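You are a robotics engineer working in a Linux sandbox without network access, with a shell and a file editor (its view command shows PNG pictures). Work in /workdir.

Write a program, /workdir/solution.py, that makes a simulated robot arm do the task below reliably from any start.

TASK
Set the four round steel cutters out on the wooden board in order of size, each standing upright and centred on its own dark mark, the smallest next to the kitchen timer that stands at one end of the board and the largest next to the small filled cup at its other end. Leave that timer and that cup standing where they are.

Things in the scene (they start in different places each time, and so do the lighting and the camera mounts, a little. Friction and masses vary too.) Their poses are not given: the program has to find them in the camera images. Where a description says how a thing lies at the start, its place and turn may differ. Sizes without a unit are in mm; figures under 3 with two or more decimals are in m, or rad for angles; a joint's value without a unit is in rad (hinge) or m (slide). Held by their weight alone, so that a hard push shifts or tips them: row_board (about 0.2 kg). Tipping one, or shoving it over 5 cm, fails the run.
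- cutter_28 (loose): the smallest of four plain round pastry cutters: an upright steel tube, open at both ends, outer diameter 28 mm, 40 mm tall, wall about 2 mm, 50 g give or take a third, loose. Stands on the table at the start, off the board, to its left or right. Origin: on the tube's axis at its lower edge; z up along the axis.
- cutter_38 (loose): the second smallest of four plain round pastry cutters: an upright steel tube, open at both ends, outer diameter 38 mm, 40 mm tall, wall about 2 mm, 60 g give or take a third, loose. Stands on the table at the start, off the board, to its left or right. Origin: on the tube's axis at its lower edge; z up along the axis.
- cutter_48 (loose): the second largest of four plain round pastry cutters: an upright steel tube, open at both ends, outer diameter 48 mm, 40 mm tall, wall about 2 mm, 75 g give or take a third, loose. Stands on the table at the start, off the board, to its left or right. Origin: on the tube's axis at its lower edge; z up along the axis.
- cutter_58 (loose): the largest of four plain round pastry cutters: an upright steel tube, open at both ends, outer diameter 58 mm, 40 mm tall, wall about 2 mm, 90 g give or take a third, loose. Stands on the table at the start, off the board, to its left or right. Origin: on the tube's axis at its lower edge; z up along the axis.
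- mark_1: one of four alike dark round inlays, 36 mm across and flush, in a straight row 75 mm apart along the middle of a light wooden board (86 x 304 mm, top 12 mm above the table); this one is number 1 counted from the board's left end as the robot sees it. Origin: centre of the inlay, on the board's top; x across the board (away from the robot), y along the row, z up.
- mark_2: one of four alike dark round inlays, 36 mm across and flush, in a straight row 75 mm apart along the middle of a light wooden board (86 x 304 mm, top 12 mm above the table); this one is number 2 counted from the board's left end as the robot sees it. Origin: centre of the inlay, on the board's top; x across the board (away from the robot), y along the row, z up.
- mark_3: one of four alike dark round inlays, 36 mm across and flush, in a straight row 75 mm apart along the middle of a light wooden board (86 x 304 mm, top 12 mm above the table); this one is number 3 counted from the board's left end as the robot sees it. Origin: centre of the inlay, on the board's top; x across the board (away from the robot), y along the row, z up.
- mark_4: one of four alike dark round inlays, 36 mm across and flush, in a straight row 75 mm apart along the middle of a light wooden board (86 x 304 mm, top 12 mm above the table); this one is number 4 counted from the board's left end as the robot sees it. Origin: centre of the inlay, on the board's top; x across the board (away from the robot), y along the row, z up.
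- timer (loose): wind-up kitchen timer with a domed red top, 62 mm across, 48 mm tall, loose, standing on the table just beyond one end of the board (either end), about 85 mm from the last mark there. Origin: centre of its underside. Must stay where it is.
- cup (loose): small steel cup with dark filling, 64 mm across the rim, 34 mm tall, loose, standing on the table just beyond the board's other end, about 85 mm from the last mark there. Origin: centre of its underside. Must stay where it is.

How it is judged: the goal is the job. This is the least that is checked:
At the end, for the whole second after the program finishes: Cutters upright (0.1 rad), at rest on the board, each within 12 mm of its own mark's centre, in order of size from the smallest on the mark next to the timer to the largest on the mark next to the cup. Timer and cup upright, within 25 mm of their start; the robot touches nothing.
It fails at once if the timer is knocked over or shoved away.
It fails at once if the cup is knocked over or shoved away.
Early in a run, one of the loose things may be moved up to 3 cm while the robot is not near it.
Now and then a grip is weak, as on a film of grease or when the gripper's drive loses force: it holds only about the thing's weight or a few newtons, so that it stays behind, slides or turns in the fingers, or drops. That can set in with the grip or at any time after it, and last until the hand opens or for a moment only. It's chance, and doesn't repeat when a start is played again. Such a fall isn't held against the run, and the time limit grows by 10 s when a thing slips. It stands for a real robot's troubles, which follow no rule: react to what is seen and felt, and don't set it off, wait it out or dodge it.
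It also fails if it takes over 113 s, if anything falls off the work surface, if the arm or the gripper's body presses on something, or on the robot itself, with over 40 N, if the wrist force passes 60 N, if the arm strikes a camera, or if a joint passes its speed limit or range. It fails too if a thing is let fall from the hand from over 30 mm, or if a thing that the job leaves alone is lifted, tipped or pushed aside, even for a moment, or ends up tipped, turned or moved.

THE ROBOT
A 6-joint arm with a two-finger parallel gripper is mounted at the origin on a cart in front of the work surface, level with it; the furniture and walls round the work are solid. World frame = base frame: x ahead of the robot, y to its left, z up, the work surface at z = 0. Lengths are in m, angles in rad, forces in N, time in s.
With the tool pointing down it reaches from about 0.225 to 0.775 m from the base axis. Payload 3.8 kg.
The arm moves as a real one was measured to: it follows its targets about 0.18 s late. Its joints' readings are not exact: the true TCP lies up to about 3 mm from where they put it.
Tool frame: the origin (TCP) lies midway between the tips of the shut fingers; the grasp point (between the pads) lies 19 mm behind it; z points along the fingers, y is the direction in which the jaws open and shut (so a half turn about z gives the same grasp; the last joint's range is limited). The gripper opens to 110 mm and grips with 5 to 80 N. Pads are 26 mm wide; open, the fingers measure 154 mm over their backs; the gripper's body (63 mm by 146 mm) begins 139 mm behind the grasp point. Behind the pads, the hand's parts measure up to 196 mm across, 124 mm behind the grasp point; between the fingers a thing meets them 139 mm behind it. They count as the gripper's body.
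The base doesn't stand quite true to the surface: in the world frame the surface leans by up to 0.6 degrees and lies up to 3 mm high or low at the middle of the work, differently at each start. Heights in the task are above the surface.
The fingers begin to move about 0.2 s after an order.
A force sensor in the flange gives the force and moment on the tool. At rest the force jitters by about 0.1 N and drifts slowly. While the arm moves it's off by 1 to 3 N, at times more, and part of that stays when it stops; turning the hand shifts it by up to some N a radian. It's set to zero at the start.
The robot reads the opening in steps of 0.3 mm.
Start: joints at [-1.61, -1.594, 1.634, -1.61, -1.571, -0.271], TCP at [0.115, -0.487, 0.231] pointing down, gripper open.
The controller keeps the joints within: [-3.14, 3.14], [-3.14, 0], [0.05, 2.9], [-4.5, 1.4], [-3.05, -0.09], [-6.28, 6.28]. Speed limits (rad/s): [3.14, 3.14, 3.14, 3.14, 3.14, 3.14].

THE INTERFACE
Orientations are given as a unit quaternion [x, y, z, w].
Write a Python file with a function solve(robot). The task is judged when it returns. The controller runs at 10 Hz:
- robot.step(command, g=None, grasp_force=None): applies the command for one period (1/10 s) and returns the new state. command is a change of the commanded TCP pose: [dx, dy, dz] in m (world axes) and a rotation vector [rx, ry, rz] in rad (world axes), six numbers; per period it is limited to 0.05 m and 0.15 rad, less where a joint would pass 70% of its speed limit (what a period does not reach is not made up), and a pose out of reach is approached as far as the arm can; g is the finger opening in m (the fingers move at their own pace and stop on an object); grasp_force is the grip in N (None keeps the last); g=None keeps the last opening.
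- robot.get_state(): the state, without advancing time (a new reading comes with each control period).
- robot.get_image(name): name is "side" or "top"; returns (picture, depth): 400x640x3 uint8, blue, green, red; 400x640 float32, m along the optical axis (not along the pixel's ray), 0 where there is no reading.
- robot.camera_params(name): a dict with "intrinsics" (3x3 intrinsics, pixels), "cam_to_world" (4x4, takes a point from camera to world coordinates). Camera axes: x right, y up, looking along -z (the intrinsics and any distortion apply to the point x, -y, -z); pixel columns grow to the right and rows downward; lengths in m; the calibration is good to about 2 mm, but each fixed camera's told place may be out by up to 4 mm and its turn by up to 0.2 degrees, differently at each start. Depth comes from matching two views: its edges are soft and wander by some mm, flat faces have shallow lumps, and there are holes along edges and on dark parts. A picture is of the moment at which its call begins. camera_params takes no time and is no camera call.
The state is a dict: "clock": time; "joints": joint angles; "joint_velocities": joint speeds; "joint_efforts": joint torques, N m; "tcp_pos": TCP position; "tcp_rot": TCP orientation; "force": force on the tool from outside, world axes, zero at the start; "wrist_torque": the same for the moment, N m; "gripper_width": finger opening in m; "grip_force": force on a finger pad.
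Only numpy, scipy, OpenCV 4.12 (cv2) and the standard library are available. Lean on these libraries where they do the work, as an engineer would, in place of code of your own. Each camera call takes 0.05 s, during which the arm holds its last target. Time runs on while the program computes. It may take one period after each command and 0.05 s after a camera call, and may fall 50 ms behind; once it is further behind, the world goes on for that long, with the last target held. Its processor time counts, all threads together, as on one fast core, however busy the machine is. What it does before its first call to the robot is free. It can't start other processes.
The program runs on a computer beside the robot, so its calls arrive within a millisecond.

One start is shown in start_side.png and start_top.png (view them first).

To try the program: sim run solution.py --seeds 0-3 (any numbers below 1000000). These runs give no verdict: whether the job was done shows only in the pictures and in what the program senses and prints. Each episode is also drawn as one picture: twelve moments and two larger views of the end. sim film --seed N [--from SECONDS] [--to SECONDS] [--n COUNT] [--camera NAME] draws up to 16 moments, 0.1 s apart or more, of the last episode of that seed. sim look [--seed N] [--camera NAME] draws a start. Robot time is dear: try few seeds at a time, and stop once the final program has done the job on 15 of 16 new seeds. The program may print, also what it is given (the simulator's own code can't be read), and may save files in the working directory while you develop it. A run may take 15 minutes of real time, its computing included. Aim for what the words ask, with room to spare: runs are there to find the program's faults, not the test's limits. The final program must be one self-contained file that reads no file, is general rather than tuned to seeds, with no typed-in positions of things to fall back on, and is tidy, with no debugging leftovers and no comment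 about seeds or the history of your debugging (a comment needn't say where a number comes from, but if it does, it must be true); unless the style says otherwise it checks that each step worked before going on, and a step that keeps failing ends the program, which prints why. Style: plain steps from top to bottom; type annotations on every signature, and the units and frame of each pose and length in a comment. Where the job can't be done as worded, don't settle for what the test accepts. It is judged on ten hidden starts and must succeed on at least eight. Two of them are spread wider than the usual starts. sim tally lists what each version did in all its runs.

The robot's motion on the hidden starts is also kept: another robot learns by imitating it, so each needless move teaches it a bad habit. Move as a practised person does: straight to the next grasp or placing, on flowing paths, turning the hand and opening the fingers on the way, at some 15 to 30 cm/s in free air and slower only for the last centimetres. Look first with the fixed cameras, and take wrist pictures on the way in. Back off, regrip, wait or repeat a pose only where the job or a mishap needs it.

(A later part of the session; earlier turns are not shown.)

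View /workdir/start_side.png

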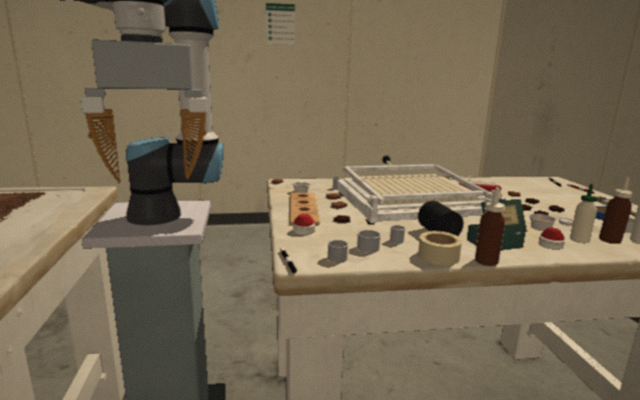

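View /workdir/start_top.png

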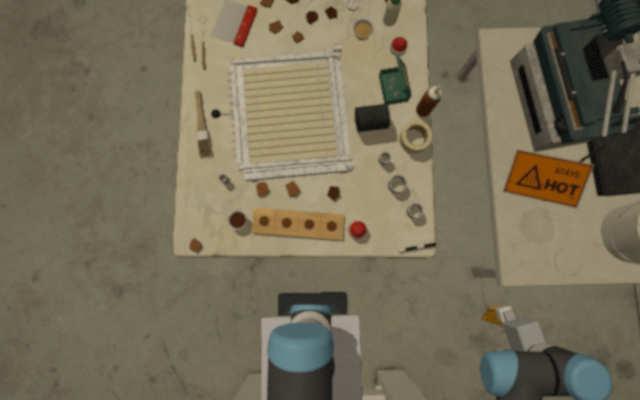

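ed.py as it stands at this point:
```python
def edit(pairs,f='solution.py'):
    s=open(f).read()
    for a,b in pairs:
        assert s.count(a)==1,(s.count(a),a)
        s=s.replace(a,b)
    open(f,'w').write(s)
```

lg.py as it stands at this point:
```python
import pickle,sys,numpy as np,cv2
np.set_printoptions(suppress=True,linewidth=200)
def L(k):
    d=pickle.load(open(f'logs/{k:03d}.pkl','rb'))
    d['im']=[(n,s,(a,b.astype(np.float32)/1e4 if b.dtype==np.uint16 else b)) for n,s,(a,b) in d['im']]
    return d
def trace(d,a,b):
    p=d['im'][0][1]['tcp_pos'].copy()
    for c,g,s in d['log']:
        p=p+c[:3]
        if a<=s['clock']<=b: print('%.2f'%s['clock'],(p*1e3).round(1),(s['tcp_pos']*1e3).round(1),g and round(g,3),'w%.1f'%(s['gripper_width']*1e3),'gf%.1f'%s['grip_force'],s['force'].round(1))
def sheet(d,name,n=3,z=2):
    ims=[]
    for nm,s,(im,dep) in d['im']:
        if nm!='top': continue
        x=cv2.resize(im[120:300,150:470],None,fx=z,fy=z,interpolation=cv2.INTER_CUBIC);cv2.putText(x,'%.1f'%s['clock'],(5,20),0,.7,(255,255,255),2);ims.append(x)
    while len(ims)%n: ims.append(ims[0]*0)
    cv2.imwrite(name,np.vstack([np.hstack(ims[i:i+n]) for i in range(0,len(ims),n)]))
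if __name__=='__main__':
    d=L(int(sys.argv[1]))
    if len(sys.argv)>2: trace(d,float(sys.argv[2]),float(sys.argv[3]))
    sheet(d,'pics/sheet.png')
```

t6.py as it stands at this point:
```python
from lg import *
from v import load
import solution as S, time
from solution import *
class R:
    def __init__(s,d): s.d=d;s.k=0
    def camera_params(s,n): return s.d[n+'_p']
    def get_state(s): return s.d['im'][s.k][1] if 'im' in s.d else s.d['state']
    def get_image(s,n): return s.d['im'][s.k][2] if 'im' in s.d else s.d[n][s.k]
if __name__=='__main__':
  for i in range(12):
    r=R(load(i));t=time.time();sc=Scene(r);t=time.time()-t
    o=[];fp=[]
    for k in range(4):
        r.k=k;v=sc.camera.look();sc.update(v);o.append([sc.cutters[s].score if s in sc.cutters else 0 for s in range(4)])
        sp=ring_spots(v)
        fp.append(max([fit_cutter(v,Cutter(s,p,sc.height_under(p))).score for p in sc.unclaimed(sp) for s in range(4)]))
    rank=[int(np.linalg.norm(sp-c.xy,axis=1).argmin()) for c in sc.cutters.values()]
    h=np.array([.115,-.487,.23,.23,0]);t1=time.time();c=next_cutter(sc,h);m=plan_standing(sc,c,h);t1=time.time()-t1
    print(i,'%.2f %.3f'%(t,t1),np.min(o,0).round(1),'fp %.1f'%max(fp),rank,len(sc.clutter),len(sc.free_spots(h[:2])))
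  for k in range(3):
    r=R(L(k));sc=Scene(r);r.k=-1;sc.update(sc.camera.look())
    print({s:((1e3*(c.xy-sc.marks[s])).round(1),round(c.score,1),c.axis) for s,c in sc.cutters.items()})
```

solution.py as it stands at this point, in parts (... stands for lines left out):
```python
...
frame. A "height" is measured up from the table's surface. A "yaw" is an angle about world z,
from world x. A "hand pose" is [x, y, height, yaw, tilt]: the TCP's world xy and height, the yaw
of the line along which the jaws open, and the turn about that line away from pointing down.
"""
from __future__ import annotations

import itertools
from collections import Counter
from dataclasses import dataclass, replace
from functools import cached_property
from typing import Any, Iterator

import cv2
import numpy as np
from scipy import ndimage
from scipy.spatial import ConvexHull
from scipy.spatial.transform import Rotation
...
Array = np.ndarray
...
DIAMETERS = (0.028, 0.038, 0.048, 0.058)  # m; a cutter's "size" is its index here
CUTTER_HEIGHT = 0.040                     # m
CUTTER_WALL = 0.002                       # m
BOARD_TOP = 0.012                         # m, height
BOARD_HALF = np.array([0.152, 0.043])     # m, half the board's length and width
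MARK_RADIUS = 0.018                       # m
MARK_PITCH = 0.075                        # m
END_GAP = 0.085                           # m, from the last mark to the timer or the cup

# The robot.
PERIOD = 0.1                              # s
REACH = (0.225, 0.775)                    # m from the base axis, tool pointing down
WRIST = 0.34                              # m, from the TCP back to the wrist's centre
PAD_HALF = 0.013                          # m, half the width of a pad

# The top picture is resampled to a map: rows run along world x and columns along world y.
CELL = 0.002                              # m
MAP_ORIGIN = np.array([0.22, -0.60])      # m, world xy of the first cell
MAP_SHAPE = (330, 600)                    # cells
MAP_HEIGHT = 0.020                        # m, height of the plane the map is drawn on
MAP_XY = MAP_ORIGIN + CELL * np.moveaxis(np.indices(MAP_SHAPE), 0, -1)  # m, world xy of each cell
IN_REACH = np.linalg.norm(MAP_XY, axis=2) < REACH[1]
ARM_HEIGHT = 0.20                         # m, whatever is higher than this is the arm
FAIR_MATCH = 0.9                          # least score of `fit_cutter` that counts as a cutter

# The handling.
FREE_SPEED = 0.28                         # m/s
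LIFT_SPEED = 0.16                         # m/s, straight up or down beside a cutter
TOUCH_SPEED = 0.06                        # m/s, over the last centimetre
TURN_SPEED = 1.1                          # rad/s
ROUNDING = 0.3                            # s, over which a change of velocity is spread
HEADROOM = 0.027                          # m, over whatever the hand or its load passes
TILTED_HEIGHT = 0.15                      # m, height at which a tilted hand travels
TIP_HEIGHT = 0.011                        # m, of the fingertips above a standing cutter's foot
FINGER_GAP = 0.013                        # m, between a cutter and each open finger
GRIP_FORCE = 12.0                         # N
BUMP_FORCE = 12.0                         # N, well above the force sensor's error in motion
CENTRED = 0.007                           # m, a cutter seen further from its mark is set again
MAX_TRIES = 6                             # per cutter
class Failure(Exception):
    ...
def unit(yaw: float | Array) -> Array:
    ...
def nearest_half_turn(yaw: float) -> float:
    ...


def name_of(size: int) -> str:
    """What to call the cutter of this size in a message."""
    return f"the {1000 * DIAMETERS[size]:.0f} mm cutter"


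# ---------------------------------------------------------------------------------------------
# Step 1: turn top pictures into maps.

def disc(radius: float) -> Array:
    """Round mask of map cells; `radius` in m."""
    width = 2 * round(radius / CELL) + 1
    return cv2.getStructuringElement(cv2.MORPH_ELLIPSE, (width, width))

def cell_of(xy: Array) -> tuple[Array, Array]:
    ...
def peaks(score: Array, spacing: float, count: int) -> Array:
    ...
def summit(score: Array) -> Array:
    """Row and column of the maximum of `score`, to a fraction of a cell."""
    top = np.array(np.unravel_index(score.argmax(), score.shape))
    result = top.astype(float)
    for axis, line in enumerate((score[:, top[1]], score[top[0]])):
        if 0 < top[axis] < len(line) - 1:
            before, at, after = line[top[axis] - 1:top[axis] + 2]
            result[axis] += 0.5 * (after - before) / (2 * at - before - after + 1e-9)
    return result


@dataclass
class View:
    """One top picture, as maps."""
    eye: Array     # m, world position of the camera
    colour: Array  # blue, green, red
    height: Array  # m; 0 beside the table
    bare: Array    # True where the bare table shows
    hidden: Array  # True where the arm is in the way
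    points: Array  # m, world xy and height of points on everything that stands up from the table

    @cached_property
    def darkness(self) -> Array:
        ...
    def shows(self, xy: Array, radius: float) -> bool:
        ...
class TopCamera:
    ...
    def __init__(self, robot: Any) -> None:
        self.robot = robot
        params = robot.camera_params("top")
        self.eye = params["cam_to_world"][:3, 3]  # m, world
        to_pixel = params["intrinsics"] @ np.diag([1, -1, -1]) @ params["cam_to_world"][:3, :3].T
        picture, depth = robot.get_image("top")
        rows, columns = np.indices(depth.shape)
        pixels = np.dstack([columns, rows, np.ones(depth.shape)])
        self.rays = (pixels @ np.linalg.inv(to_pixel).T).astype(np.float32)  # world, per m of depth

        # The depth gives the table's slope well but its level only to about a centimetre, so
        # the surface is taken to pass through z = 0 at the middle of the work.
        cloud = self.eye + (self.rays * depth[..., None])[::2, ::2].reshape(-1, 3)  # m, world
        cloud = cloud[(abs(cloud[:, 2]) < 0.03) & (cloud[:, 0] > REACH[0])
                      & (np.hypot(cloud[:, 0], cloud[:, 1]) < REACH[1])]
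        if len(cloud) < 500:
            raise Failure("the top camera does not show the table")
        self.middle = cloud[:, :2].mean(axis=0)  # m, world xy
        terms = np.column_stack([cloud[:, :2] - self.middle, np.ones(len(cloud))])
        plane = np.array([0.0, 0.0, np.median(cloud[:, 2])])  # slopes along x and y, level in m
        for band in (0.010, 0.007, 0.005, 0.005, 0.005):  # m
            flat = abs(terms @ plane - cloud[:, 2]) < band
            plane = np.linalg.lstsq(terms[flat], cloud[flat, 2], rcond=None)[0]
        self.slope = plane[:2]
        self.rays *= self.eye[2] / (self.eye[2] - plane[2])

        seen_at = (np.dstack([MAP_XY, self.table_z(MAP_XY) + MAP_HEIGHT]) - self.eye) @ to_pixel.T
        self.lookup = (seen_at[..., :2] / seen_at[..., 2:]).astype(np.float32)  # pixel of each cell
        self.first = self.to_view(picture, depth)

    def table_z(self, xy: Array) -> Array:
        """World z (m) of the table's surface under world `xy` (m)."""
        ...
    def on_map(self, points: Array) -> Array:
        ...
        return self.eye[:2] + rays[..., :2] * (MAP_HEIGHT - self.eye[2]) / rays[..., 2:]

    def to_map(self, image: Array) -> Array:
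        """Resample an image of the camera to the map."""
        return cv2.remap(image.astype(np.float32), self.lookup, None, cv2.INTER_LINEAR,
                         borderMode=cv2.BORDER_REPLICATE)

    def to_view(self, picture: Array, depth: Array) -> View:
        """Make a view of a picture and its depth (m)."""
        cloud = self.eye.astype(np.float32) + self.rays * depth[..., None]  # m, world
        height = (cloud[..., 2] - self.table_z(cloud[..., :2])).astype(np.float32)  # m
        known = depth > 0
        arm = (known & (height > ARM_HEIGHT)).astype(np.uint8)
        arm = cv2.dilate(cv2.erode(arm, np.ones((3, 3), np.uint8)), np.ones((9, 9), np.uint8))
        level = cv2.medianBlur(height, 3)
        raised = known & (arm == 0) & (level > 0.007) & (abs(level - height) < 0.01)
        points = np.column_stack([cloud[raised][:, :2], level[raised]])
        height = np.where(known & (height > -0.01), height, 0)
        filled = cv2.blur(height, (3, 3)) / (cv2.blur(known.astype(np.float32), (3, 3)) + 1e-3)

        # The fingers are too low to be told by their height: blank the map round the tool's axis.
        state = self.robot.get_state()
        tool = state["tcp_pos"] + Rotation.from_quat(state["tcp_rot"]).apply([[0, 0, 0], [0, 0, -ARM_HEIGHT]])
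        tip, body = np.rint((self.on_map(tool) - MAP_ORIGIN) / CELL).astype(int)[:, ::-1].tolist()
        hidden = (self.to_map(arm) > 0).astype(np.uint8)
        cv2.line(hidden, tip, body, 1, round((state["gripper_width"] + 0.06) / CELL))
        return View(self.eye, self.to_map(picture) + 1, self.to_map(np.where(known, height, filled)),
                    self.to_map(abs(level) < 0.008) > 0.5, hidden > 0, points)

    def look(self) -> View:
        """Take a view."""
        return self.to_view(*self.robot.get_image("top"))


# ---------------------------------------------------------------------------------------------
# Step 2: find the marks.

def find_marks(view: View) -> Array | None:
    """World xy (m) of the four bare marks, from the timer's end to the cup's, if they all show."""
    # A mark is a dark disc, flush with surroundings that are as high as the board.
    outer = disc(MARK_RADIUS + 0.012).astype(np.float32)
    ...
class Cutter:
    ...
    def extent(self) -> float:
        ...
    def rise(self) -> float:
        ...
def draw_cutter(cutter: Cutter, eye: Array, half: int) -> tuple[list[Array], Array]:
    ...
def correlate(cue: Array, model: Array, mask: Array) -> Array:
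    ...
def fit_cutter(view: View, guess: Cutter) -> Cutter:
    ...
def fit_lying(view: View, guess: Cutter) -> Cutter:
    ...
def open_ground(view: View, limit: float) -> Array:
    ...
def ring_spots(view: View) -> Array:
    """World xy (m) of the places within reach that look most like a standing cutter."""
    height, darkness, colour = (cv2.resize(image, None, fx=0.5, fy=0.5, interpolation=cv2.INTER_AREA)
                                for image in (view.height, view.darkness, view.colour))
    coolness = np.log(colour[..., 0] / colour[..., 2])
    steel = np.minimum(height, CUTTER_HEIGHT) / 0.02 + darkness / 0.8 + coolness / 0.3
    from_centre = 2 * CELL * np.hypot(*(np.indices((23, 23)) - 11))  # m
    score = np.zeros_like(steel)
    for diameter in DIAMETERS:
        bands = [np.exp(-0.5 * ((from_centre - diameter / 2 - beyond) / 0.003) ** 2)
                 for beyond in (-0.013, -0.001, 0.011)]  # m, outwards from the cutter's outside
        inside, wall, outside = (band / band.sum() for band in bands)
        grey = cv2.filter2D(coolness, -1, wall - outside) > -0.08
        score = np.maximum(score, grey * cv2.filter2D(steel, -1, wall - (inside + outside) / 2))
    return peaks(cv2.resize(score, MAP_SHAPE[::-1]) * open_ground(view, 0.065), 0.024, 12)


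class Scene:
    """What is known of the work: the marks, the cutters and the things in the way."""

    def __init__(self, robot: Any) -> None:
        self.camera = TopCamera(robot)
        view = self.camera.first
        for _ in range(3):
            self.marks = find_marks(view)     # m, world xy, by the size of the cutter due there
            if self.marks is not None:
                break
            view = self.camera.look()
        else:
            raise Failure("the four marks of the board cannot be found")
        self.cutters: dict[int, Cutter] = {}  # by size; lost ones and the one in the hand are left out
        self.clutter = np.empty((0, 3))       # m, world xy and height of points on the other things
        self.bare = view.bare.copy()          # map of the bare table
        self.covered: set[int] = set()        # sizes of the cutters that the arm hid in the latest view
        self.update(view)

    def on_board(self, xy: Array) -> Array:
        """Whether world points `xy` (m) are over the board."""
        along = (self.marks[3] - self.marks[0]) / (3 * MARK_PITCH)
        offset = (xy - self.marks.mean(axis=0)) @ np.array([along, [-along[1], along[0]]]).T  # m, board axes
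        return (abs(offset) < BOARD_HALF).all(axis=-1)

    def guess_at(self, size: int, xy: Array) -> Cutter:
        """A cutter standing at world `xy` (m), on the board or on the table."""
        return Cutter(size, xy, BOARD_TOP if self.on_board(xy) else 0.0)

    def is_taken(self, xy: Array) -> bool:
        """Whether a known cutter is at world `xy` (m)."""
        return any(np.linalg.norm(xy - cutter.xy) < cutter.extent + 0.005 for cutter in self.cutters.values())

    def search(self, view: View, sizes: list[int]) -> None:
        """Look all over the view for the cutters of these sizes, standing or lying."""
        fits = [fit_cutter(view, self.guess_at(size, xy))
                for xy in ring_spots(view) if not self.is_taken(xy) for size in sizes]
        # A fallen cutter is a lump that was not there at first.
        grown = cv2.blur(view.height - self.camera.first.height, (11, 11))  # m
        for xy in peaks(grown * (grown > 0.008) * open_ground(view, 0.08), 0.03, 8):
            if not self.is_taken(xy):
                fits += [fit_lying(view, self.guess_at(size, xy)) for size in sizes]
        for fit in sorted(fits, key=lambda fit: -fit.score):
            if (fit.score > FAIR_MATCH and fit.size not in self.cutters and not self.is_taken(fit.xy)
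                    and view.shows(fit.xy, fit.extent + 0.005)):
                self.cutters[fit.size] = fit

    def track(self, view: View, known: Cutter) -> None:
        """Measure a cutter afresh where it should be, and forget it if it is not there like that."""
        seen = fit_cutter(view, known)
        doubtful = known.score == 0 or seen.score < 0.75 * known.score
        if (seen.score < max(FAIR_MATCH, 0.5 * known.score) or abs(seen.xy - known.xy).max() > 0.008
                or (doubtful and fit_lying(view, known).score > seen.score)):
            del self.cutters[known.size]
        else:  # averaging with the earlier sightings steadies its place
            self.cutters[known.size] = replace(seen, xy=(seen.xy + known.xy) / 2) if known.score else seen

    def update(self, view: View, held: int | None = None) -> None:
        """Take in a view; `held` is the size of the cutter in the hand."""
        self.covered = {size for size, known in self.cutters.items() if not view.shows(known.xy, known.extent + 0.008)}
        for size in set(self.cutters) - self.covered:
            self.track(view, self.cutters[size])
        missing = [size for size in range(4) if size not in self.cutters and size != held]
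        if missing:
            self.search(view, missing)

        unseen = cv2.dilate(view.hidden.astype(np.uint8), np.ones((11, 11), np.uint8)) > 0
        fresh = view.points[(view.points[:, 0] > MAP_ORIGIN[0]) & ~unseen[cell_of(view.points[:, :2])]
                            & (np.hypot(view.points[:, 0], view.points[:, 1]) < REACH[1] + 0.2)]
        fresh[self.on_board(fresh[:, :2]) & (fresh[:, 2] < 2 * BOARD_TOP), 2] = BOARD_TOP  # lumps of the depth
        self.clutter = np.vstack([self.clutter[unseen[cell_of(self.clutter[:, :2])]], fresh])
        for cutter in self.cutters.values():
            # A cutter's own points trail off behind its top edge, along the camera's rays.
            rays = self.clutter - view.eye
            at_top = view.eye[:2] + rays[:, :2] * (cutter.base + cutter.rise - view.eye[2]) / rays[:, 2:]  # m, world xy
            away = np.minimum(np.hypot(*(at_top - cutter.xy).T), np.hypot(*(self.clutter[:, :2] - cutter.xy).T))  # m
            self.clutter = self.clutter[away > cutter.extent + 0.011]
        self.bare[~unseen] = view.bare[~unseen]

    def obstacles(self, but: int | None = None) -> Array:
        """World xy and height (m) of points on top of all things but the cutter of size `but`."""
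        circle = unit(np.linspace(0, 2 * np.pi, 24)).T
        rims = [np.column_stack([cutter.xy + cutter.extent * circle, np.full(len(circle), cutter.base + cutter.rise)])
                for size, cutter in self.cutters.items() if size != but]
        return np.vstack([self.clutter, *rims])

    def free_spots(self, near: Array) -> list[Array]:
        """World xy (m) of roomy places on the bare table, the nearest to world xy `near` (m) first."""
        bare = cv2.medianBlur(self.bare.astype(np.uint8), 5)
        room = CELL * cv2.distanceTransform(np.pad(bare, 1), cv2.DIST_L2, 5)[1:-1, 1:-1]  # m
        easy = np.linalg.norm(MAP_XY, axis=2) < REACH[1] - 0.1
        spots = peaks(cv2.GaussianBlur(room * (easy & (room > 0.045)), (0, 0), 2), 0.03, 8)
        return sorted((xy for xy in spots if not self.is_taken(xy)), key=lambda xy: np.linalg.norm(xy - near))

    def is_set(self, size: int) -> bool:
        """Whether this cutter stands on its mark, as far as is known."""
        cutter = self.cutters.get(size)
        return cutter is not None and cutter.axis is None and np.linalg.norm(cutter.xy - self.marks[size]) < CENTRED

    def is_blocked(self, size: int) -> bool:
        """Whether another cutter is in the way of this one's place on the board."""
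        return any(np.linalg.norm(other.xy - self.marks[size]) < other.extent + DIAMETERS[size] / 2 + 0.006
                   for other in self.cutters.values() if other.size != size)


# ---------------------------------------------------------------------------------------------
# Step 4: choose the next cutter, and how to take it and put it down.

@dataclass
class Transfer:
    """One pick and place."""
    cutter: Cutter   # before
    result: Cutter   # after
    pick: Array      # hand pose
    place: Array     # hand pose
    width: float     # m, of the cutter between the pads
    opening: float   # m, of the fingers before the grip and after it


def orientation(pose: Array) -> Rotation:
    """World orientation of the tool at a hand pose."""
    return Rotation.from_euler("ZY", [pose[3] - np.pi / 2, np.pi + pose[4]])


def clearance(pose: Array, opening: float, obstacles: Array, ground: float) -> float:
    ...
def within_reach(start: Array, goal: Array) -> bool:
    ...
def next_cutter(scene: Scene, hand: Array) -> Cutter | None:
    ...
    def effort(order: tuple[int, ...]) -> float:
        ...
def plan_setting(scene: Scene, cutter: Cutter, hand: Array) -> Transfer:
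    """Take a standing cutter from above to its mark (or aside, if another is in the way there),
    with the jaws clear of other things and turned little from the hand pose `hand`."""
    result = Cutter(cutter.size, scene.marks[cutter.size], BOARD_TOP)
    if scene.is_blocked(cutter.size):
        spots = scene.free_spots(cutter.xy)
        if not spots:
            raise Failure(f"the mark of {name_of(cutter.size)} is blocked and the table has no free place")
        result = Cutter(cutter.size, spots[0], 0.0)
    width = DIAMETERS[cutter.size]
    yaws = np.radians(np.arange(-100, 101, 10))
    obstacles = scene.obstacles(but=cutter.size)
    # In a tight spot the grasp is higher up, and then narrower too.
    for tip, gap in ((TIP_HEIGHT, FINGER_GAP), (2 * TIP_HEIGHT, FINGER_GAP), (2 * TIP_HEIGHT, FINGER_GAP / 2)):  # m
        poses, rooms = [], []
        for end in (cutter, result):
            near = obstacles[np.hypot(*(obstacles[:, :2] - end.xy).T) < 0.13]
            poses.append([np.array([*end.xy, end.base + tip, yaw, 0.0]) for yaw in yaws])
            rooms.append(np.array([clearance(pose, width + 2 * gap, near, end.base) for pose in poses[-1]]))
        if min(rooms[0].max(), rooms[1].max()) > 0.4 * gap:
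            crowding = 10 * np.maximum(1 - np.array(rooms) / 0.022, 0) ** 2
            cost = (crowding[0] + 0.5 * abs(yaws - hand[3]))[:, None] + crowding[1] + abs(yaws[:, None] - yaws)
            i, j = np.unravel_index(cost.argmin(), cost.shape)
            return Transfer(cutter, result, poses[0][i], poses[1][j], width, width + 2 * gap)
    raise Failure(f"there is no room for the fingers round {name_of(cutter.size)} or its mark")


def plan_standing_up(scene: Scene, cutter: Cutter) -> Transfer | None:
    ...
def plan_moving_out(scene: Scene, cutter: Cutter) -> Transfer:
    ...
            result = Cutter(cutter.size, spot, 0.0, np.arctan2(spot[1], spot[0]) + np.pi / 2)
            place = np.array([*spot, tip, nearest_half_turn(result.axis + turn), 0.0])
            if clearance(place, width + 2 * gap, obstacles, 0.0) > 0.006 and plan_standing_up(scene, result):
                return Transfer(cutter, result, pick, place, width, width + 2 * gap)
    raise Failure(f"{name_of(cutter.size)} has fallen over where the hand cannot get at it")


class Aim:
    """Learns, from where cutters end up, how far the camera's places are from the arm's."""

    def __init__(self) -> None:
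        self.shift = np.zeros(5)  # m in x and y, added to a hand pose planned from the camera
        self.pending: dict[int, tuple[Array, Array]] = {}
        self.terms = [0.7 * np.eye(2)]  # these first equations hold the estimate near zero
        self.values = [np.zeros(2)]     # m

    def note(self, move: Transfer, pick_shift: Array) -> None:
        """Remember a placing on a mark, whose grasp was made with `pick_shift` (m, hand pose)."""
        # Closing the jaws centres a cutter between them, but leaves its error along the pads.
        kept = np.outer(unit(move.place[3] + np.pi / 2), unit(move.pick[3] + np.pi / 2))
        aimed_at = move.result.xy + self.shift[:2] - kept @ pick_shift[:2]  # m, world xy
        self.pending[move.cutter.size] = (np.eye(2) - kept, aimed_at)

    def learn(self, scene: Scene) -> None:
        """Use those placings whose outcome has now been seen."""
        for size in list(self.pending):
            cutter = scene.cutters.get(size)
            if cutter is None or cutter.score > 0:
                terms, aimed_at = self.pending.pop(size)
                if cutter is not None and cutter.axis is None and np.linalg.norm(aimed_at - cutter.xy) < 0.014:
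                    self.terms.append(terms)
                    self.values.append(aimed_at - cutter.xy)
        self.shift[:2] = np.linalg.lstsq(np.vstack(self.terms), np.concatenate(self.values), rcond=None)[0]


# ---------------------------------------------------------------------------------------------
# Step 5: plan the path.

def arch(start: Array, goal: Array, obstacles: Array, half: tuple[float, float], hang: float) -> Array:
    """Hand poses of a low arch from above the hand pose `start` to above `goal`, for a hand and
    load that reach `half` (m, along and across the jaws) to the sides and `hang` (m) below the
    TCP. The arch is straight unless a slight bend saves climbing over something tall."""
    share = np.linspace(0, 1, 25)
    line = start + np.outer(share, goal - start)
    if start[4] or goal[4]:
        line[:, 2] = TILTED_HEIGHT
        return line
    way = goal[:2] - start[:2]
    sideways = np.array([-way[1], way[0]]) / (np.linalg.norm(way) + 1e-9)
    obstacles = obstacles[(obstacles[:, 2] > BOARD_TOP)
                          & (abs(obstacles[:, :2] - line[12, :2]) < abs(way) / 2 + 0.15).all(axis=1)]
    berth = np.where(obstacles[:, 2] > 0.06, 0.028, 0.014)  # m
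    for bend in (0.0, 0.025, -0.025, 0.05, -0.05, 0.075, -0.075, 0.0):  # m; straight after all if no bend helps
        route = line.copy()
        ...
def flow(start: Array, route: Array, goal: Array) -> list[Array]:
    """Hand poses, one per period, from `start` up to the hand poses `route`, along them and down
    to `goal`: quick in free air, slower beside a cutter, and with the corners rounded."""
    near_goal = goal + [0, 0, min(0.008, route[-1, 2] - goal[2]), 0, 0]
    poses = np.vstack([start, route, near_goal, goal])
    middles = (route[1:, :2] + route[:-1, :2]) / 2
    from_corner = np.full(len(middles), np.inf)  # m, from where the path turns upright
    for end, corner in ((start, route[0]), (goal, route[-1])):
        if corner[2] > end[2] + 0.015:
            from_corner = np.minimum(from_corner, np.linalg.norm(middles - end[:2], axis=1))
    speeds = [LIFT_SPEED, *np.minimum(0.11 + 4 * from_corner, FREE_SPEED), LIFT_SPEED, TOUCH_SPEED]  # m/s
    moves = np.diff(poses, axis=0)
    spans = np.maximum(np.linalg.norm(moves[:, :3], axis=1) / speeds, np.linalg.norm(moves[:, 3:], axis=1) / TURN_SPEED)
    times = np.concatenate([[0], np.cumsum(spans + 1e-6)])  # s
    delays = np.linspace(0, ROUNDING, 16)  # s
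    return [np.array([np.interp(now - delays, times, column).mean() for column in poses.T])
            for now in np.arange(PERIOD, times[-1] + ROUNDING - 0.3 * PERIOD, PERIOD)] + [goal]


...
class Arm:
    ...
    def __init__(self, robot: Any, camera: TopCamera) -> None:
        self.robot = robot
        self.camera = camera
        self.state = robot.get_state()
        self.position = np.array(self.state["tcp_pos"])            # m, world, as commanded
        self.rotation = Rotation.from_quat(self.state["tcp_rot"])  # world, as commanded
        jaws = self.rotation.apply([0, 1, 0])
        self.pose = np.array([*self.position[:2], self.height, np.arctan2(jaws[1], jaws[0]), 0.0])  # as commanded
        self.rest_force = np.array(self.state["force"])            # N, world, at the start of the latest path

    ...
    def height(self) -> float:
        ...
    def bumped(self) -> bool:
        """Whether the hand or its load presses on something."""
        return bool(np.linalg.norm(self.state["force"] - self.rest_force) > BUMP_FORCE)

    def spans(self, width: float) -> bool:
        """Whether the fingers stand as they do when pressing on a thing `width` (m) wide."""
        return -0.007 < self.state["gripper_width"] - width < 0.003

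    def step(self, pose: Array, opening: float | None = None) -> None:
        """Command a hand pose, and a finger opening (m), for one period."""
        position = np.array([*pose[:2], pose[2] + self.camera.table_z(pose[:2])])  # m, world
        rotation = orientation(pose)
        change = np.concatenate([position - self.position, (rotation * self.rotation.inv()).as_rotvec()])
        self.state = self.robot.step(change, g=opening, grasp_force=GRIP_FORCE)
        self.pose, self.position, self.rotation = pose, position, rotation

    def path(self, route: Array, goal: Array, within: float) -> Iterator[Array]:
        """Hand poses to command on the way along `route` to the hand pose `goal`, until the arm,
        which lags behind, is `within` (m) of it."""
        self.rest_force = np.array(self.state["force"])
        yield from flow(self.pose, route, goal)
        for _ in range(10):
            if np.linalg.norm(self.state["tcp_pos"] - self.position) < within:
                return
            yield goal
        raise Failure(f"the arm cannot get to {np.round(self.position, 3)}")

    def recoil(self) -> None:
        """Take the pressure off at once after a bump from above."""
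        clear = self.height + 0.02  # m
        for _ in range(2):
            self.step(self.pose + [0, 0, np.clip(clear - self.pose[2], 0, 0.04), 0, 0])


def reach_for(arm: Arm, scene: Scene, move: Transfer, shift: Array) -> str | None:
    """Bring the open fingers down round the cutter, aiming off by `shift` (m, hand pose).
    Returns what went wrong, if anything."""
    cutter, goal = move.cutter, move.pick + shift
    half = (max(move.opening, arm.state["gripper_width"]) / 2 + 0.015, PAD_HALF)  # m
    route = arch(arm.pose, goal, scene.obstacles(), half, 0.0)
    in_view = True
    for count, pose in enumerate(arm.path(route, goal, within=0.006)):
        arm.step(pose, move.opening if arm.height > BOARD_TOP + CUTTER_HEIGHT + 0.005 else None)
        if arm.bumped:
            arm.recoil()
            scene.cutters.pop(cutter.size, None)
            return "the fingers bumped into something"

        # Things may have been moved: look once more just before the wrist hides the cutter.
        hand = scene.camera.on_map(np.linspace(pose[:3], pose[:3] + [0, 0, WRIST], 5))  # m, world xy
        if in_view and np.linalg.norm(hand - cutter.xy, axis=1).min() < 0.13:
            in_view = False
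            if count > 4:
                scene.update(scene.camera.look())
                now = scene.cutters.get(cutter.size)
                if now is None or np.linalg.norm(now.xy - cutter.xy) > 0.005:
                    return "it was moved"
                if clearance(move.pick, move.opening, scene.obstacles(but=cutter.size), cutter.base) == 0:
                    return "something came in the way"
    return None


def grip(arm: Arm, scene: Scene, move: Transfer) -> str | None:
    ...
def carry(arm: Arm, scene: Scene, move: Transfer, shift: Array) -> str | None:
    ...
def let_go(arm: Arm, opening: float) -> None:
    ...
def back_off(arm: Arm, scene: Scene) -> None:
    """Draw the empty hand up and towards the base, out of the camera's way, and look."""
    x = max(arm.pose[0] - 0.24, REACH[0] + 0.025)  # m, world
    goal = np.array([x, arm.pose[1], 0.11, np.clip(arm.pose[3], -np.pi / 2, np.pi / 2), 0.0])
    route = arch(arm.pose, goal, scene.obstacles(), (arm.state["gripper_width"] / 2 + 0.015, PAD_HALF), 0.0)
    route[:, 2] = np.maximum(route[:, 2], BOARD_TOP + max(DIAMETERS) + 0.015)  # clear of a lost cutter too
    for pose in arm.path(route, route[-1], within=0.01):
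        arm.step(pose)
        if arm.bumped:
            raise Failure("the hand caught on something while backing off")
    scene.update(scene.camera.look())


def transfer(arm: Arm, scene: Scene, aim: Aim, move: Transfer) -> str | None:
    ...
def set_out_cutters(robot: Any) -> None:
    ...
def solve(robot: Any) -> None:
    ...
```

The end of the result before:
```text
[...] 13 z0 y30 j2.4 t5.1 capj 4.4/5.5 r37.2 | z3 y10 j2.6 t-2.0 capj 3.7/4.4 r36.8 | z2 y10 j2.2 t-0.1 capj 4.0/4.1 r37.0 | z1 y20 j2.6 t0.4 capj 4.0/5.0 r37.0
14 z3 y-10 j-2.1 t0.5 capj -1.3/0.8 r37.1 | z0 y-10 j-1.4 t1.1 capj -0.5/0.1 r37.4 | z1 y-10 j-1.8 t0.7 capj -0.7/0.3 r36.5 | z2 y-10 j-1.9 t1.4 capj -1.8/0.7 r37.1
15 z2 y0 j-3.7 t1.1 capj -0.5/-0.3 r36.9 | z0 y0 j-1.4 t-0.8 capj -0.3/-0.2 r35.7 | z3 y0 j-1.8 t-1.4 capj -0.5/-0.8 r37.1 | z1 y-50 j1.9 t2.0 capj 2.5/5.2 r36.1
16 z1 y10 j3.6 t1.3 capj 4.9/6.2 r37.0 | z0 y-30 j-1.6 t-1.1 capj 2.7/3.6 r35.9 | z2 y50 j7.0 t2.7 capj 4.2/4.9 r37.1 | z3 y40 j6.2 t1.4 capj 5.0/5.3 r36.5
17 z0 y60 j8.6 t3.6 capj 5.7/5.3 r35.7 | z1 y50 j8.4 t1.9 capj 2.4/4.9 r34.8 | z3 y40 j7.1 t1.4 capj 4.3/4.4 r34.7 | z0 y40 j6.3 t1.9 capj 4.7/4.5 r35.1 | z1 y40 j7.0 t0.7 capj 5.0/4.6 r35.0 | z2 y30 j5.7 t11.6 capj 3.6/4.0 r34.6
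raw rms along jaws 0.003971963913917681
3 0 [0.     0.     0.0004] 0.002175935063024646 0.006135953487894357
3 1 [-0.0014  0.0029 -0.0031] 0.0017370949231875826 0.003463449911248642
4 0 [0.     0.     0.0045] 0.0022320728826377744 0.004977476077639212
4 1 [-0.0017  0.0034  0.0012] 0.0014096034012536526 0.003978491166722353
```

```bash
cd /workdir; python3 - <<'E'
from ed import edit
s=open('solution.py').read()
cut=lambda a,b:s[s.index(a):s.index(b)]
edit([
("PAD_HALF = 0.013 ","CAP = 0.38                                # m, from the TCP back to the blue cap on the tool's axis\nCAP_RADIUS = 0.0365                       # m\nPAD_HALF = 0.013 "),
("""    points: Array  # m, world xy and height of points on everything that stands up from the table
""","""    points: Array  # m, world xy and height of points on everything that stands up from the table
    offset: Array | None  # m, world xy from where the wrist's cap is seen to where the arm has it
"""),
("        to_pixel = params[","        self.to_pixel = params["),
("np.linalg.inv(to_pixel)","np.linalg.inv(self.to_pixel)"),
("- self.eye) @ to_pixel.T","- self.eye) @ self.to_pixel.T"),
("    def to_view(",'''    def cap_offset(self, picture: Array, cap: Array) -> Array | None:
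        """World xy (m) from where the wrist's blue cap shows to `cap` (m, world), where the arm
        has it; None unless all of it shows."""
        u, v, distance = self.to_pixel @ (cap - self.eye)
        centre, half = np.array([u, v]) / distance, 24  # pixels
        patch = cv2.getRectSubPix(picture, (2 * half + 1,) * 2, centre.tolist(), patchType=cv2.CV_32F)
        blueness = patch[..., 0] - patch[..., 2]
        blue = (blueness > 0.5 * np.median(blueness[half - 6:half + 7, half - 6:half + 7])).astype(np.uint8)
        _, labels, stats, middles = cv2.connectedComponentsWithStats(blue)
        blob = labels[half, half]
        ray = np.linalg.solve(self.to_pixel, [*(centre + middles[blob] - half), 1])  # world, per m of depth
        offset = (cap - self.eye - ray * (cap[2] - self.eye[2]) / ray[2])[:2]
        radius = np.sqrt(stats[blob, cv2.CC_STAT_AREA] / np.pi) * distance / self.focal_length  # m
        return offset if blob and abs(radius - CAP_RADIUS) < 0.003 and np.linalg.norm(offset) < 0.014 else None

    def to_view('''),
("        picture, depth = robot.get_image(\"top\")\n","        self.focal_length = params[\"intrinsics\"][0, 0]  # pixels\n        picture, depth = robot.get_image(\"top\")\n"),
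("""        tool = state["tcp_pos"] + Rotation.from_quat(state["tcp_rot"]).apply([[0, 0, 0], [0, 0, -ARM_HEIGHT]])
""","""        up_the_tool = Rotation.from_quat(state["tcp_rot"]).apply([0, 0, -1])
        tool = state["tcp_pos"] + np.outer([0, ARM_HEIGHT], up_the_tool)  # m, world
"""),
("""        return View(self.eye, self.to_map(picture)""","""        offset = self.cap_offset(picture, state["tcp_pos"] + CAP * up_the_tool) if up_the_tool[2] > 0.999 else None
        return View(self.eye, self.to_map(picture)"""),
("> 0.5, hidden > 0, points)","> 0.5, hidden > 0, points, offset)"),
(cut("class Aim:","# ---------------------------------------------------------------------------------------------\n# Step 5"),
'''class Aim:
    """Learns how far the camera's places are from the arm's: at first from where the wrist's cap
    shows, and then also from where the cutters end up."""

    def __init__(self) -> None:
        self.shift = np.zeros(2)              # m, world xy, to be added to a place from the camera
        self.cap_offsets: list[Array] = []    # m, world xy
        self.terms: list[Array] = []          # each outcome says: terms @ shift = values
        self.values: list[Array] = []         # m, world xy
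        self.pending: dict[int, tuple[Array, Array]] = {}  # by size, placings not yet seen

    def pick_pose(self, move: Transfer) -> Array:
        """The hand pose to command for the grasp."""
        return move.pick + [*self.shift, 0, 0, 0]

    def place_pose(self, move: Transfer, picked_at: Array) -> Array:
        """The hand pose to command for the placing, after a grasp at the hand pose `picked_at`."""
        in_hand = move.kept @ (self.pick_pose(move) - picked_at)[:2]  # m, world xy
        return move.place + [*(self.shift - in_hand), 0, 0, 0]

    def note(self, move: Transfer, picked_at: Array, placed_at: Array) -> None:
        """Remember a placing on a mark, made between these two hand poses."""
        expected = placed_at[:2] + move.kept @ (move.pick - picked_at)[:2]  # m, world xy, were there no shift
        self.pending[move.cutter.size] = (np.eye(2) - move.kept, expected)

    def learn(self, view: View, scene: Scene) -> None:
        """Use a view taken with the arm at rest, once the scene has taken it in."""
        if view.offset is not None:
            self.cap_offsets.append(view.offset)
        for size in list(self.pending):
            cutter = scene.cutters.get(size)
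            if cutter is None or cutter.score > 0:
                terms, expected = self.pending.pop(size)
                if cutter and cutter.axis is None and np.linalg.norm(expected - terms @ self.shift - cutter.xy) < 0.011:
                    self.terms.append(terms)
                    self.values.append(expected - cutter.xy)
        by_cap = np.median(self.cap_offsets or [np.zeros(2)], axis=0)  # m, world xy
        self.shift = np.linalg.lstsq(np.vstack([np.eye(2), *self.terms]), np.concatenate([by_cap, *self.values]))[0]


'''),
("""    opening: float   # m, of the fingers before the grip and after it
""","""    opening: float   # m, of the fingers before the grip and after it

    @property
    def kept(self) -> Array:
        \"\"\"Matrix from the cutter's world xy offset from the hand before the grip to that at the
        placing: closing the jaws centres it between them, but not along the pads.\"\"\"
        return np.outer(unit(self.place[3] + np.pi / 2), unit(self.pick[3] + np.pi / 2))
"""),
("yaws = np.radians(np.arange(-100, 101, 10))","yaws = np.arange(-MAX_YAW, MAX_YAW + 0.01, np.radians(10))"),
("TURN_SPEED = 1.1                          # rad/s\n","TURN_SPEED = 1.3                          # rad/s\nMAX_YAW = np.radians(130)                 # rad, of the jaws either way, with the hand upright\n"),
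("np.clip(arm.pose[3], -np.pi / 2, np.pi / 2)","np.clip(arm.pose[3], -MAX_YAW, MAX_YAW)"),
("np.linalg.norm(moves[:, 3:], axis=1) / TURN_SPEED)","np.hypot(moves[:, 3], 1.3 * moves[:, 4]) / TURN_SPEED)"),
("""        self.rest_force = np.array(self.state["force"])            # N, world, at the start of the latest path
""","""        self.forces = deque([self.state["force"]], maxlen=6)       # N, world, the latest readings
"""),
("from collections import Counter","from collections import Counter, deque"),
("""        \"\"\"Whether the hand or its load presses on something.\"\"\"
        return bool(np.linalg.norm(self.state["force"] - self.rest_force) > BUMP_FORCE)

    def spans(self, width: float) -> bool:
        \"\"\"Whether the fingers stand as they do when pressing on a thing `width` (m) wide.\"\"\"
        return -0.007 < self.state["gripper_width"] - width < 0.003
""","""        \"\"\"Whether the hand or its load has just run into something; slow drift does not count.\"\"\"
        return bool(np.linalg.norm(self.forces[-1] - self.forces[0]) > BUMP_FORCE)

    @property
    def opening(self) -> float:
        \"\"\"Measured opening (m) of the fingers.\"\"\"
        return float(self.state["gripper_width"])
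"""),
("        self.pose, self.position, self.rotation = pose, position, rotation\n","        self.pose, self.position, self.rotation = pose, position, rotation\n        self.forces.append(self.state[\"force\"])\n"),
("        self.rest_force = np.array(self.state[\"force\"])\n        yield","        self.forces.clear()\n        yield"),
(s[s.index("def reach_for("):],'''def reach_for(arm: Arm, scene: Scene, move: Transfer, goal: Array) -> str | None:
    """Bring the open fingers down round the cutter, to the hand pose `goal`.
    Returns what went wrong, if anything."""
    cutter = move.cutter
    half = (max(move.opening, arm.opening) / 2 + 0.015, PAD_HALF)  # m
    route = arch(arm.pose, goal, scene.obstacles(), half, 0.0)
    in_sight, last_view = True, None
    for count, pose in enumerate(arm.path(route, goal, within=0.006)):
        arm.step(pose, move.opening if arm.height > BOARD_TOP + CUTTER_HEIGHT + 0.005 else None)
        if arm.bumped:
            arm.recoil()
            scene.cutters.pop(cutter.size, None)
            return "the fingers bumped into something"

        # Things may have been moved: take a view just before the wrist hides the cutter, and
        # work through it in the next period so that the arm keeps going.
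        if last_view is not None:
            scene.update(last_view)
            last_view, now = None, scene.cutters.get(cutter.size)
            if now is None or np.linalg.norm(now.xy - cutter.xy) > 0.005:
                return "it was moved"
            if clearance(move.pick, move.opening, scene.obstacles(but=cutter.size), cutter.base) == 0:
                return "something came in the way"
        hand = scene.camera.on_map(np.linspace(pose[:3], pose[:3] + [0, 0, WRIST], 5))  # m, world xy
        if in_sight and np.linalg.norm(hand - cutter.xy, axis=1).min() < 0.13:
            in_sight = False
            if count > 4:
                last_view = scene.camera.look()
    return None


def look_at_rest(scene: Scene, aim: Aim, held: int | None = None) -> None:
    """Take in a view while the arm stands; `held` is the size of the cutter in the hand."""
    view = scene.camera.look()
    scene.update(view, held)
    aim.learn(view, scene)


def let_go(arm: Arm, opening: float) -> None:
    """Open the fingers to `opening` (m) and wait until they are nearly there."""
    for _ in range(15):
        arm.step(arm.pose, opening)
        if arm.opening > opening - 0.008:
            return
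    raise Failure("the fingers do not open")


def squeeze(arm: Arm, width: float) -> bool:
    """Close the fingers on a thing `width` (m) wide; whether they come to press on it firmly."""
    for _ in range(7):
        arm.step(arm.pose, 0.0)
        if arm.opening < width / 2:
            break
        if arm.state["grip_force"] > GRIP_FORCE / 2:
            return True
    return False


def grip(arm: Arm, scene: Scene, aim: Aim, move: Transfer) -> str | None:
    """Close the fingers on the cutter. Returns what went wrong, if anything."""
    arm.step(arm.pose, 0.0)
    del scene.cutters[move.cutter.size]
    look_at_rest(scene, aim, held=move.cutter.size)
    if not squeeze(arm, move.width) and arm.opening > move.width / 2:
        print(f"{arm.state['clock']:.1f} s, {name_of(move.cutter.size)}: the grip feels weak, so it is taken anew")
        let_go(arm, move.opening)
        squeeze(arm, move.width)
    closed_to = arm.opening  # m; the pads give by a few mm
    if -0.007 < closed_to - move.width < 0.003:
        return None
    let_go(arm, move.opening)
    return f"the fingers closed to {1000 * closed_to:.0f} mm"


def carry(arm: Arm, scene: Scene, move: Transfer, goal: Array) -> str | None:
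    """Lift the cutter and set it down at the hand pose `goal`. Returns what went wrong, if anything."""
    half = (max(move.width / 2 + 0.012, move.cutter.extent), move.cutter.extent)  # m
    route = arch(arm.pose, goal, scene.obstacles(), half, move.pick[2] - move.cutter.base)
    for pose in arm.path(route, goal, within=0.002):
        arm.step(pose)
        if arm.opening < move.width / 2:
            return "it slipped out of the fingers"
        if arm.bumped:
            if np.linalg.norm(pose[:2] - goal[:2]) > 0.005:
                raise Failure(f"{name_of(move.cutter.size)} caught on something on its way")
            break  # it has touched down early, as when it has slid in the fingers
    return None


def back_off(arm: Arm, scene: Scene) -> None:
    """Draw the empty hand up and towards the base, out of the camera's way, and look."""
    x = max(arm.pose[0] - 0.24, REACH[0] + 0.025)  # m, world
    goal = np.array([x, arm.pose[1], 0.11, np.clip(arm.pose[3], -MAX_YAW, MAX_YAW), 0.0])  # hand pose
    route = arch(arm.pose, goal, scene.obstacles(), (arm.opening / 2 + 0.015, PAD_HALF), 0.0)
    route[:, 2] = np.maximum(route[:, 2], BOARD_TOP + max(DIAMETERS) + 0.015)  # clear of a lost cutter too
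    for pose in arm.path(route, route[-1], within=0.01):
        arm.step(pose)
        if arm.bumped:
            raise Failure("the hand caught on something while backing off")
    scene.update(scene.camera.look())


def transfer(arm: Arm, scene: Scene, aim: Aim, move: Transfer) -> str | None:
    """Pick a cutter up and put it down. Returns what went wrong, if anything."""
    pick = aim.pick_pose(move)  # hand pose
    if trouble := reach_for(arm, scene, move, pick):
        return trouble
    if trouble := grip(arm, scene, aim, move):
        return trouble
    place = aim.place_pose(move, pick)  # hand pose
    if trouble := carry(arm, scene, move, place):
        return trouble
    arm.step(arm.pose, move.opening)
    scene.cutters[move.cutter.size] = move.result
    if move.result.base == BOARD_TOP:
        aim.note(move, pick, place)
    look_at_rest(scene, aim)
    let_go(arm, move.opening)
    return None


# ---------------------------------------------------------------------------------------------
# Step 7: repeat until the job is seen to be done.

def set_out_cutters(robot: Any) -> None:
    """Do the job, or raise Failure."""
    scene = Scene(robot)
    arm = Arm(robot, scene.camera)
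    aim = Aim()
    tries: Counter[int] = Counter()
    vain_looks = 0
    while not all(scene.is_set(size) and scene.cutters[size].score > 0 for size in range(4)):
        cutter = next_cutter(scene, arm.pose)
        if cutter is None:
            # All that is left is to see a cutter that is lost or has just been put down.
            vain_looks += 1
            if vain_looks > 3:
                unseen = [size for size in range(4) if size not in scene.cutters or scene.cutters[size].score == 0]
                raise Failure(" and ".join(map(name_of, unseen)) + " cannot be seen")
            back_off(arm, scene)
            continue
        vain_looks = 0

        if tries[cutter.size] == MAX_TRIES:
            raise Failure(f"{name_of(cutter.size)} is not on its mark after {MAX_TRIES} tries")
        tries[cutter.size] += 1
        if cutter.axis is None:
            move = plan_setting(scene, cutter, arm.pose)
        else:
            move = plan_standing_up(scene, cutter) or plan_moving_out(scene, cutter)
        trouble = transfer(arm, scene, aim, move)
        if trouble:
            print(f"{arm.state['clock']:.1f} s, {name_of(cutter.size)}: {trouble}")
        if cutter.size not in scene.cutters or (not trouble and move.result.base != BOARD_TOP):
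            back_off(arm, scene)

    misses = [1000 * np.linalg.norm(scene.cutters[size].xy - scene.marks[size]) for size in range(4)]  # mm
    print(f"Done in {tries.total()} tries. Seen off their marks, from the smallest cutter up: "
          + ", ".join(f"{miss:.1f} mm" for miss in misses))


def solve(robot: Any) -> None:
    """Set the cutters out; if that cannot be done, stop and say why."""
    try:
        set_out_cutters(robot)
    except Failure as failure:
        print(f"Stopped: {failure}.")
'''),
])
E
python3 --version; cat > t14.py <<'E'
from lg import *
from solution import *
from t6 import R
for k in (0,3,12,17):
    d=L(k);r=R(d);c=TopCamera(r);o=[]
    for i in range(1,len(d['im'])):
        r.k=i;x=c.look().offset;o.append(None if x is None else (x*1e3).round().tolist())
    print(k,o)
E
python3 t14.py
cat > drop.txt <<'E'


_carry=carry;_n=[0]
def carry(arm,scene,move,goal):
    _n[0]+=1;mode=DROP.get(_n[0]);st=arm.step;z0=arm.height;p0=arm.pose[:2].copy();k=[0]
    def step(pose,opening=None):
        if mode=='stay': opening=move.width+.001 if arm.height<z0+.028 else 0.0
        elif mode and np.linalg.norm(pose[:2]-p0)>mode*np.linalg.norm(goal[:2]-p0):
            k[0]+=1;opening=move.width+.003 if k[0]<4 else 0.0
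        st(pose,opening)
    arm.step=step
    try: return _carry(arm,scene,move,goal)
    finally: del arm.step
_t=transfer
def transfer(arm,scene,aim,m):
    print('%.1f'%arm.state['clock'],m.cutter,m.pick.round(3),m.place.round(3),aim.shift.round(4));return _t(arm,scene,aim,m)
E
(cat solution.py drop.txt; echo "DROP={1:'stay',3:.35,6:.75}"; cat wrap.txt) > devdrop.py; sim run devdrop.py --seeds 100
```

```text
Python 3.13.15
seed 100: ran (16.38 s, 0.38 s of it while the program computed)
  peaks (forces smoothed over 0.04 s; joint_speed as a share of its limit): {'wrist_N': 25.53, 'joint_speed': 0.27}
  printed:
    0.2 Cutter(size=0, xy=array([ 0.41693985, -0.32934399]), base=0.0, axis=None, score=2.9368703365325928) [ 0.417 -0.329  0.011  1.047  0.   ] [0.422 0.197 0.023 1.047 0.   ] [0. 0. 0. 0. 0.]
    3.9 s, the 28 mm cutter: it slipped out of the fingers
    5.2 Cutter(size=0, xy=array([ 0.41329966, -0.33257435]), base=0.0, axis=None, score=3.234794855117798) [ 0.413 -0.333  0.011  1.396  0.   ] [0.422 0.197 0.023 1.047 0.   ] [0. 0. 0. 0. 0.]
    10.6 Cutter(size=1, xy=array([0.63497218, 0.31884456]), base=0.0, axis=None, score=3.4470856189727783) [0.635 0.319 0.011 1.047 0.   ] [0.429 0.123 0.023 0.873 0.   ] [0. 0. 0. 0. 0.]
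    15.0 s, the 38 mm cutter: it slipped out of the fingers
    Stopped: the hand caught on something while backing off.
    log 18
seed 100 drawn, picture: /workdir/pics/film_64_100.png
1 run
Traceback (most recent call last):
  File "<stdin>", line 4, in <module>
  File "/workdir/ed.py", line 4, in edit
    assert s.count(a)==1,(s.count(a),a)
           ^^^^^^^^^^^^^
AssertionError: (0, 'def reach_for(arm: Arm, scene: Scene, move: Transfer, shift: Array) -> str | None:\n    """Bring the open fingers down round the cutter, aiming off by `shift` (m, hand pose).\n    Returns what went wrong, if anything."""\n    cutter, goal = move.cutter, move.pick + shift\n    half = (max(move.opening, arm.state["gripper_width"]) / 2 + 0.015, PAD_HALF)  # m\n    route = arch(arm.pose, goal, scene.obstacles(), half, 0.0)\n    in_view = True\n    for count, pose in enumerate(arm.path(route, goal, within=0.006)):\n        arm.step(pose, move.opening if arm.height > BOARD_TOP + CUTTER_HEIGHT + 0.005 else None)\n        if arm.bumped:\n            arm.recoil()\n            scene.cutters.pop(cutter.size, None)\n            return "the fingers bumped into something"\n\n        # Things may have been moved: look once more just before the wrist hides the cutter.\n        hand = scene.camera.on_map(np.linspace(pose[:3], pose[:3] + [0, 0, WRIST], 5))  # m, world xy\n        if in_view and np.linalg.norm(hand - cutter.xy, axis=1).min() < 0.13:\n            in_view = False\n            if count > 4:\n                scene.update(scene.camera.look())\n                now = scene.cutters.get(cutter.size)\n                if now is None or np.linalg.norm(now.xy - cutter.xy) > 0.005:\n                    return "it was moved"\n                if clearance(move.pick, move.opening, scene.obstacles(but=cutter.size), cutter.base) == 0:\n                    return "something came in the way"\n    return None\n\n\ndef grip(arm: Arm, scene: Scene, move: Transfer) -> str | None:\n    """Close the fingers on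 the cutter. Returns what went wrong, if anything."""\n    arm.step(arm.pose, 0.0)\n    del scene.cutters[move.cutter.size]\n    scene.update(scene.camera.look(), held=move.cutter.size)\n    for _ in range(8):\n        arm.step(arm.pose)\n        if arm.state["grip_force"] > GRIP_FORCE / 2 or arm.state["gripper_width"] < move.width / 2:\n            break\n    if arm.spans(move.width):\n        return None\n    width = arm.state["gripper_width"]  # m\n    let_go(arm, move.opening)\n    return f"the fingers closed to {1000 * width:.0f} mm"\n\n\ndef carry(arm: Arm, scene: Scene, move: Transfer, shift: Array) -> str | None:\n    """Lift the cutter and set it down in its new place, aiming off by `shift` (m, hand pose).\n    Returns what went wrong, if anything."""\n    goal = move.place + shift\n    half = (max(move.width / 2 + 0.012, move.cutter.extent), move.cutter.extent)  # m\n    route = arch(arm.pose, goal, scene.obstacles(), half, move.pick[2] - move.cutter.base)\n    for pose in arm.path(route, goal, within=0.002):\n        arm.step(pose)\n        if not arm.spans(move.width):\n            return "it slipped out of the fingers"\n        if arm.bumped:\n            if np.linalg.norm(pose[:2] - goal[:2]) > 0.005:\n                raise Failure(f"{name_of(move.cutter.size)} caught on something on its way")\n            break  # it has touched down early, as when it has slid in the fingers\n    return None\n\n\ndef let_go(arm: Arm, opening: float) -> None:\n    """Open the fingers to `opening` (m) and wait until they are nearly there."""\n    for _ in range(15):\n        arm.step(arm.pose, opening)\n        if arm.state["gripper_width"] > opening - 0.008:\n            return\n    raise Failure("the fingers do not open")\n\n\ndef back_off(arm: Arm, scene: Scene) -> None:\n    """Draw the empty hand up and towards the base, out of the camera\'s way, and look."""\n    x = max(arm.pose[0] - 0.24, REACH[0] + 0.025)  # m, world\n    goal = np.array([x, arm.pose[1], 0.11, np.clip(arm.pose[3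], -np.pi / 2, np.pi / 2), 0.0])\n    route = arch(arm.pose, goal, scene.obstacles(), (arm.state["gripper_width"] / 2 + 0.015, PAD_HALF), 0.0)\n    route[:, 2] = np.maximum(route[:, 2], BOARD_TOP + max(DIAMETERS) + 0.015)  # clear of a lost cutter too\n    for pose in arm.path(route, route[-1], within=0.01):\n        arm.step(pose)\n        if arm.bumped:\n            raise Failure("the hand caught on something while backing off")\n    scene.update(scene.camera.look())\n\n\ndef transfer(arm: Arm, scene: Scene, aim: Aim, move: Transfer) -> str | None:\n    """Pick a cutter up and put it down. Returns what went wrong, if anything."""\n    pick_shift = aim.shift.copy()\n    if trouble := reach_for(arm, scene, move, pick_shift) or grip(arm, scene, move):\n        return trouble\n    aim.learn(scene)\n    if trouble := carry(arm, scene, move, aim.shift):\n        return trouble\n    arm.step(arm.pose, move.opening)\n    scene.cutters[move.cutter.size] = move.result\n    scene.update(scene.camera.look())\n    let_go(arm, move.opening)\n    if move.result.base == BOARD_TOP:\n        aim.note(move, pick_shift)\n    return None\n\n\n# ---------------------------------------------------------------------------------------------\n# Step 7: repeat until the job is seen to be done.\n\ndef set_out_cutters(robot: Any) -> None:\n    """Do the job, or raise Failure."""\n    scene = Scene(robot)\n    arm = Arm(robot, scene.camera)\n    aim = Aim()\n    tries: Counter[int] = Counter()\n    vain_looks = 0\n    while not all(scene.is_set(size) and scene.cutters[size].score > 0 for size in range(4)):\n        aim.learn(scene)\n        cutter = next_cutter(scene, arm.pose)\n        if cutter is None:\n            vain_looks += 1\n            if vain_looks > 3:\n                unseen = [size for size in range(4) if size not in scene.cutters or scene.cutters[size].score == 0]\n                raise Failure(" and ".join(map(name_of, unseen)) + " cannot be seen")\n            back_off(arm, scene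)\n            continue\n        vain_looks = 0\n\n        if cutter.axis is None:\n            move = plan_setting(scene, cutter, arm.pose)\n        else:\n            move = plan_standing_up(scene, cutter) or plan_moving_out(scene, cutter)\n        trouble = transfer(arm, scene, aim, move)\n        if trouble:\n            print(f"{arm.state[\'clock\']:.1f} s, {name_of(cutter.size)}: {trouble}")\n        tries[cutter.size] += 1\n        if tries[cutter.size] > MAX_TRIES:\n            raise Failure(f"{name_of(cutter.size)} is not seen on its mark after {tries[cutter.size]} tries")\n        if cutter.size not in scene.cutters or (not trouble and move.result.base != BOARD_TOP):\n            back_off(arm, scene)\n\n    misses = [1000 * np.linalg.norm(scene.cutters[size].xy - scene.marks[size]) for size in range(4)]  # mm\n    print("Done. Seen off their marks, from the smallest cutter up: " + ", ".join(f"{miss:.1f} mm" for miss in misses))\n\n\ndef solve(robot: Any) -> None:\n    """Set the cutters out; if that cannot be done, stop and say why."""\n    try:\n        set_out_cutters(robot)\n    except Failure as failure:\n        print(f"Stopped: {failure}.")\n')
Traceback (most recent call last):
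  File "/workdir/t14.py", line 7, in <module>
    r.k=i;x=c.look().offset;o.append(None if x is None else (x*1e3).round().tolist())
            ^^^^^^^^^^^^^^^
AttributeError: 'View' object has no attribute 'offset'
```

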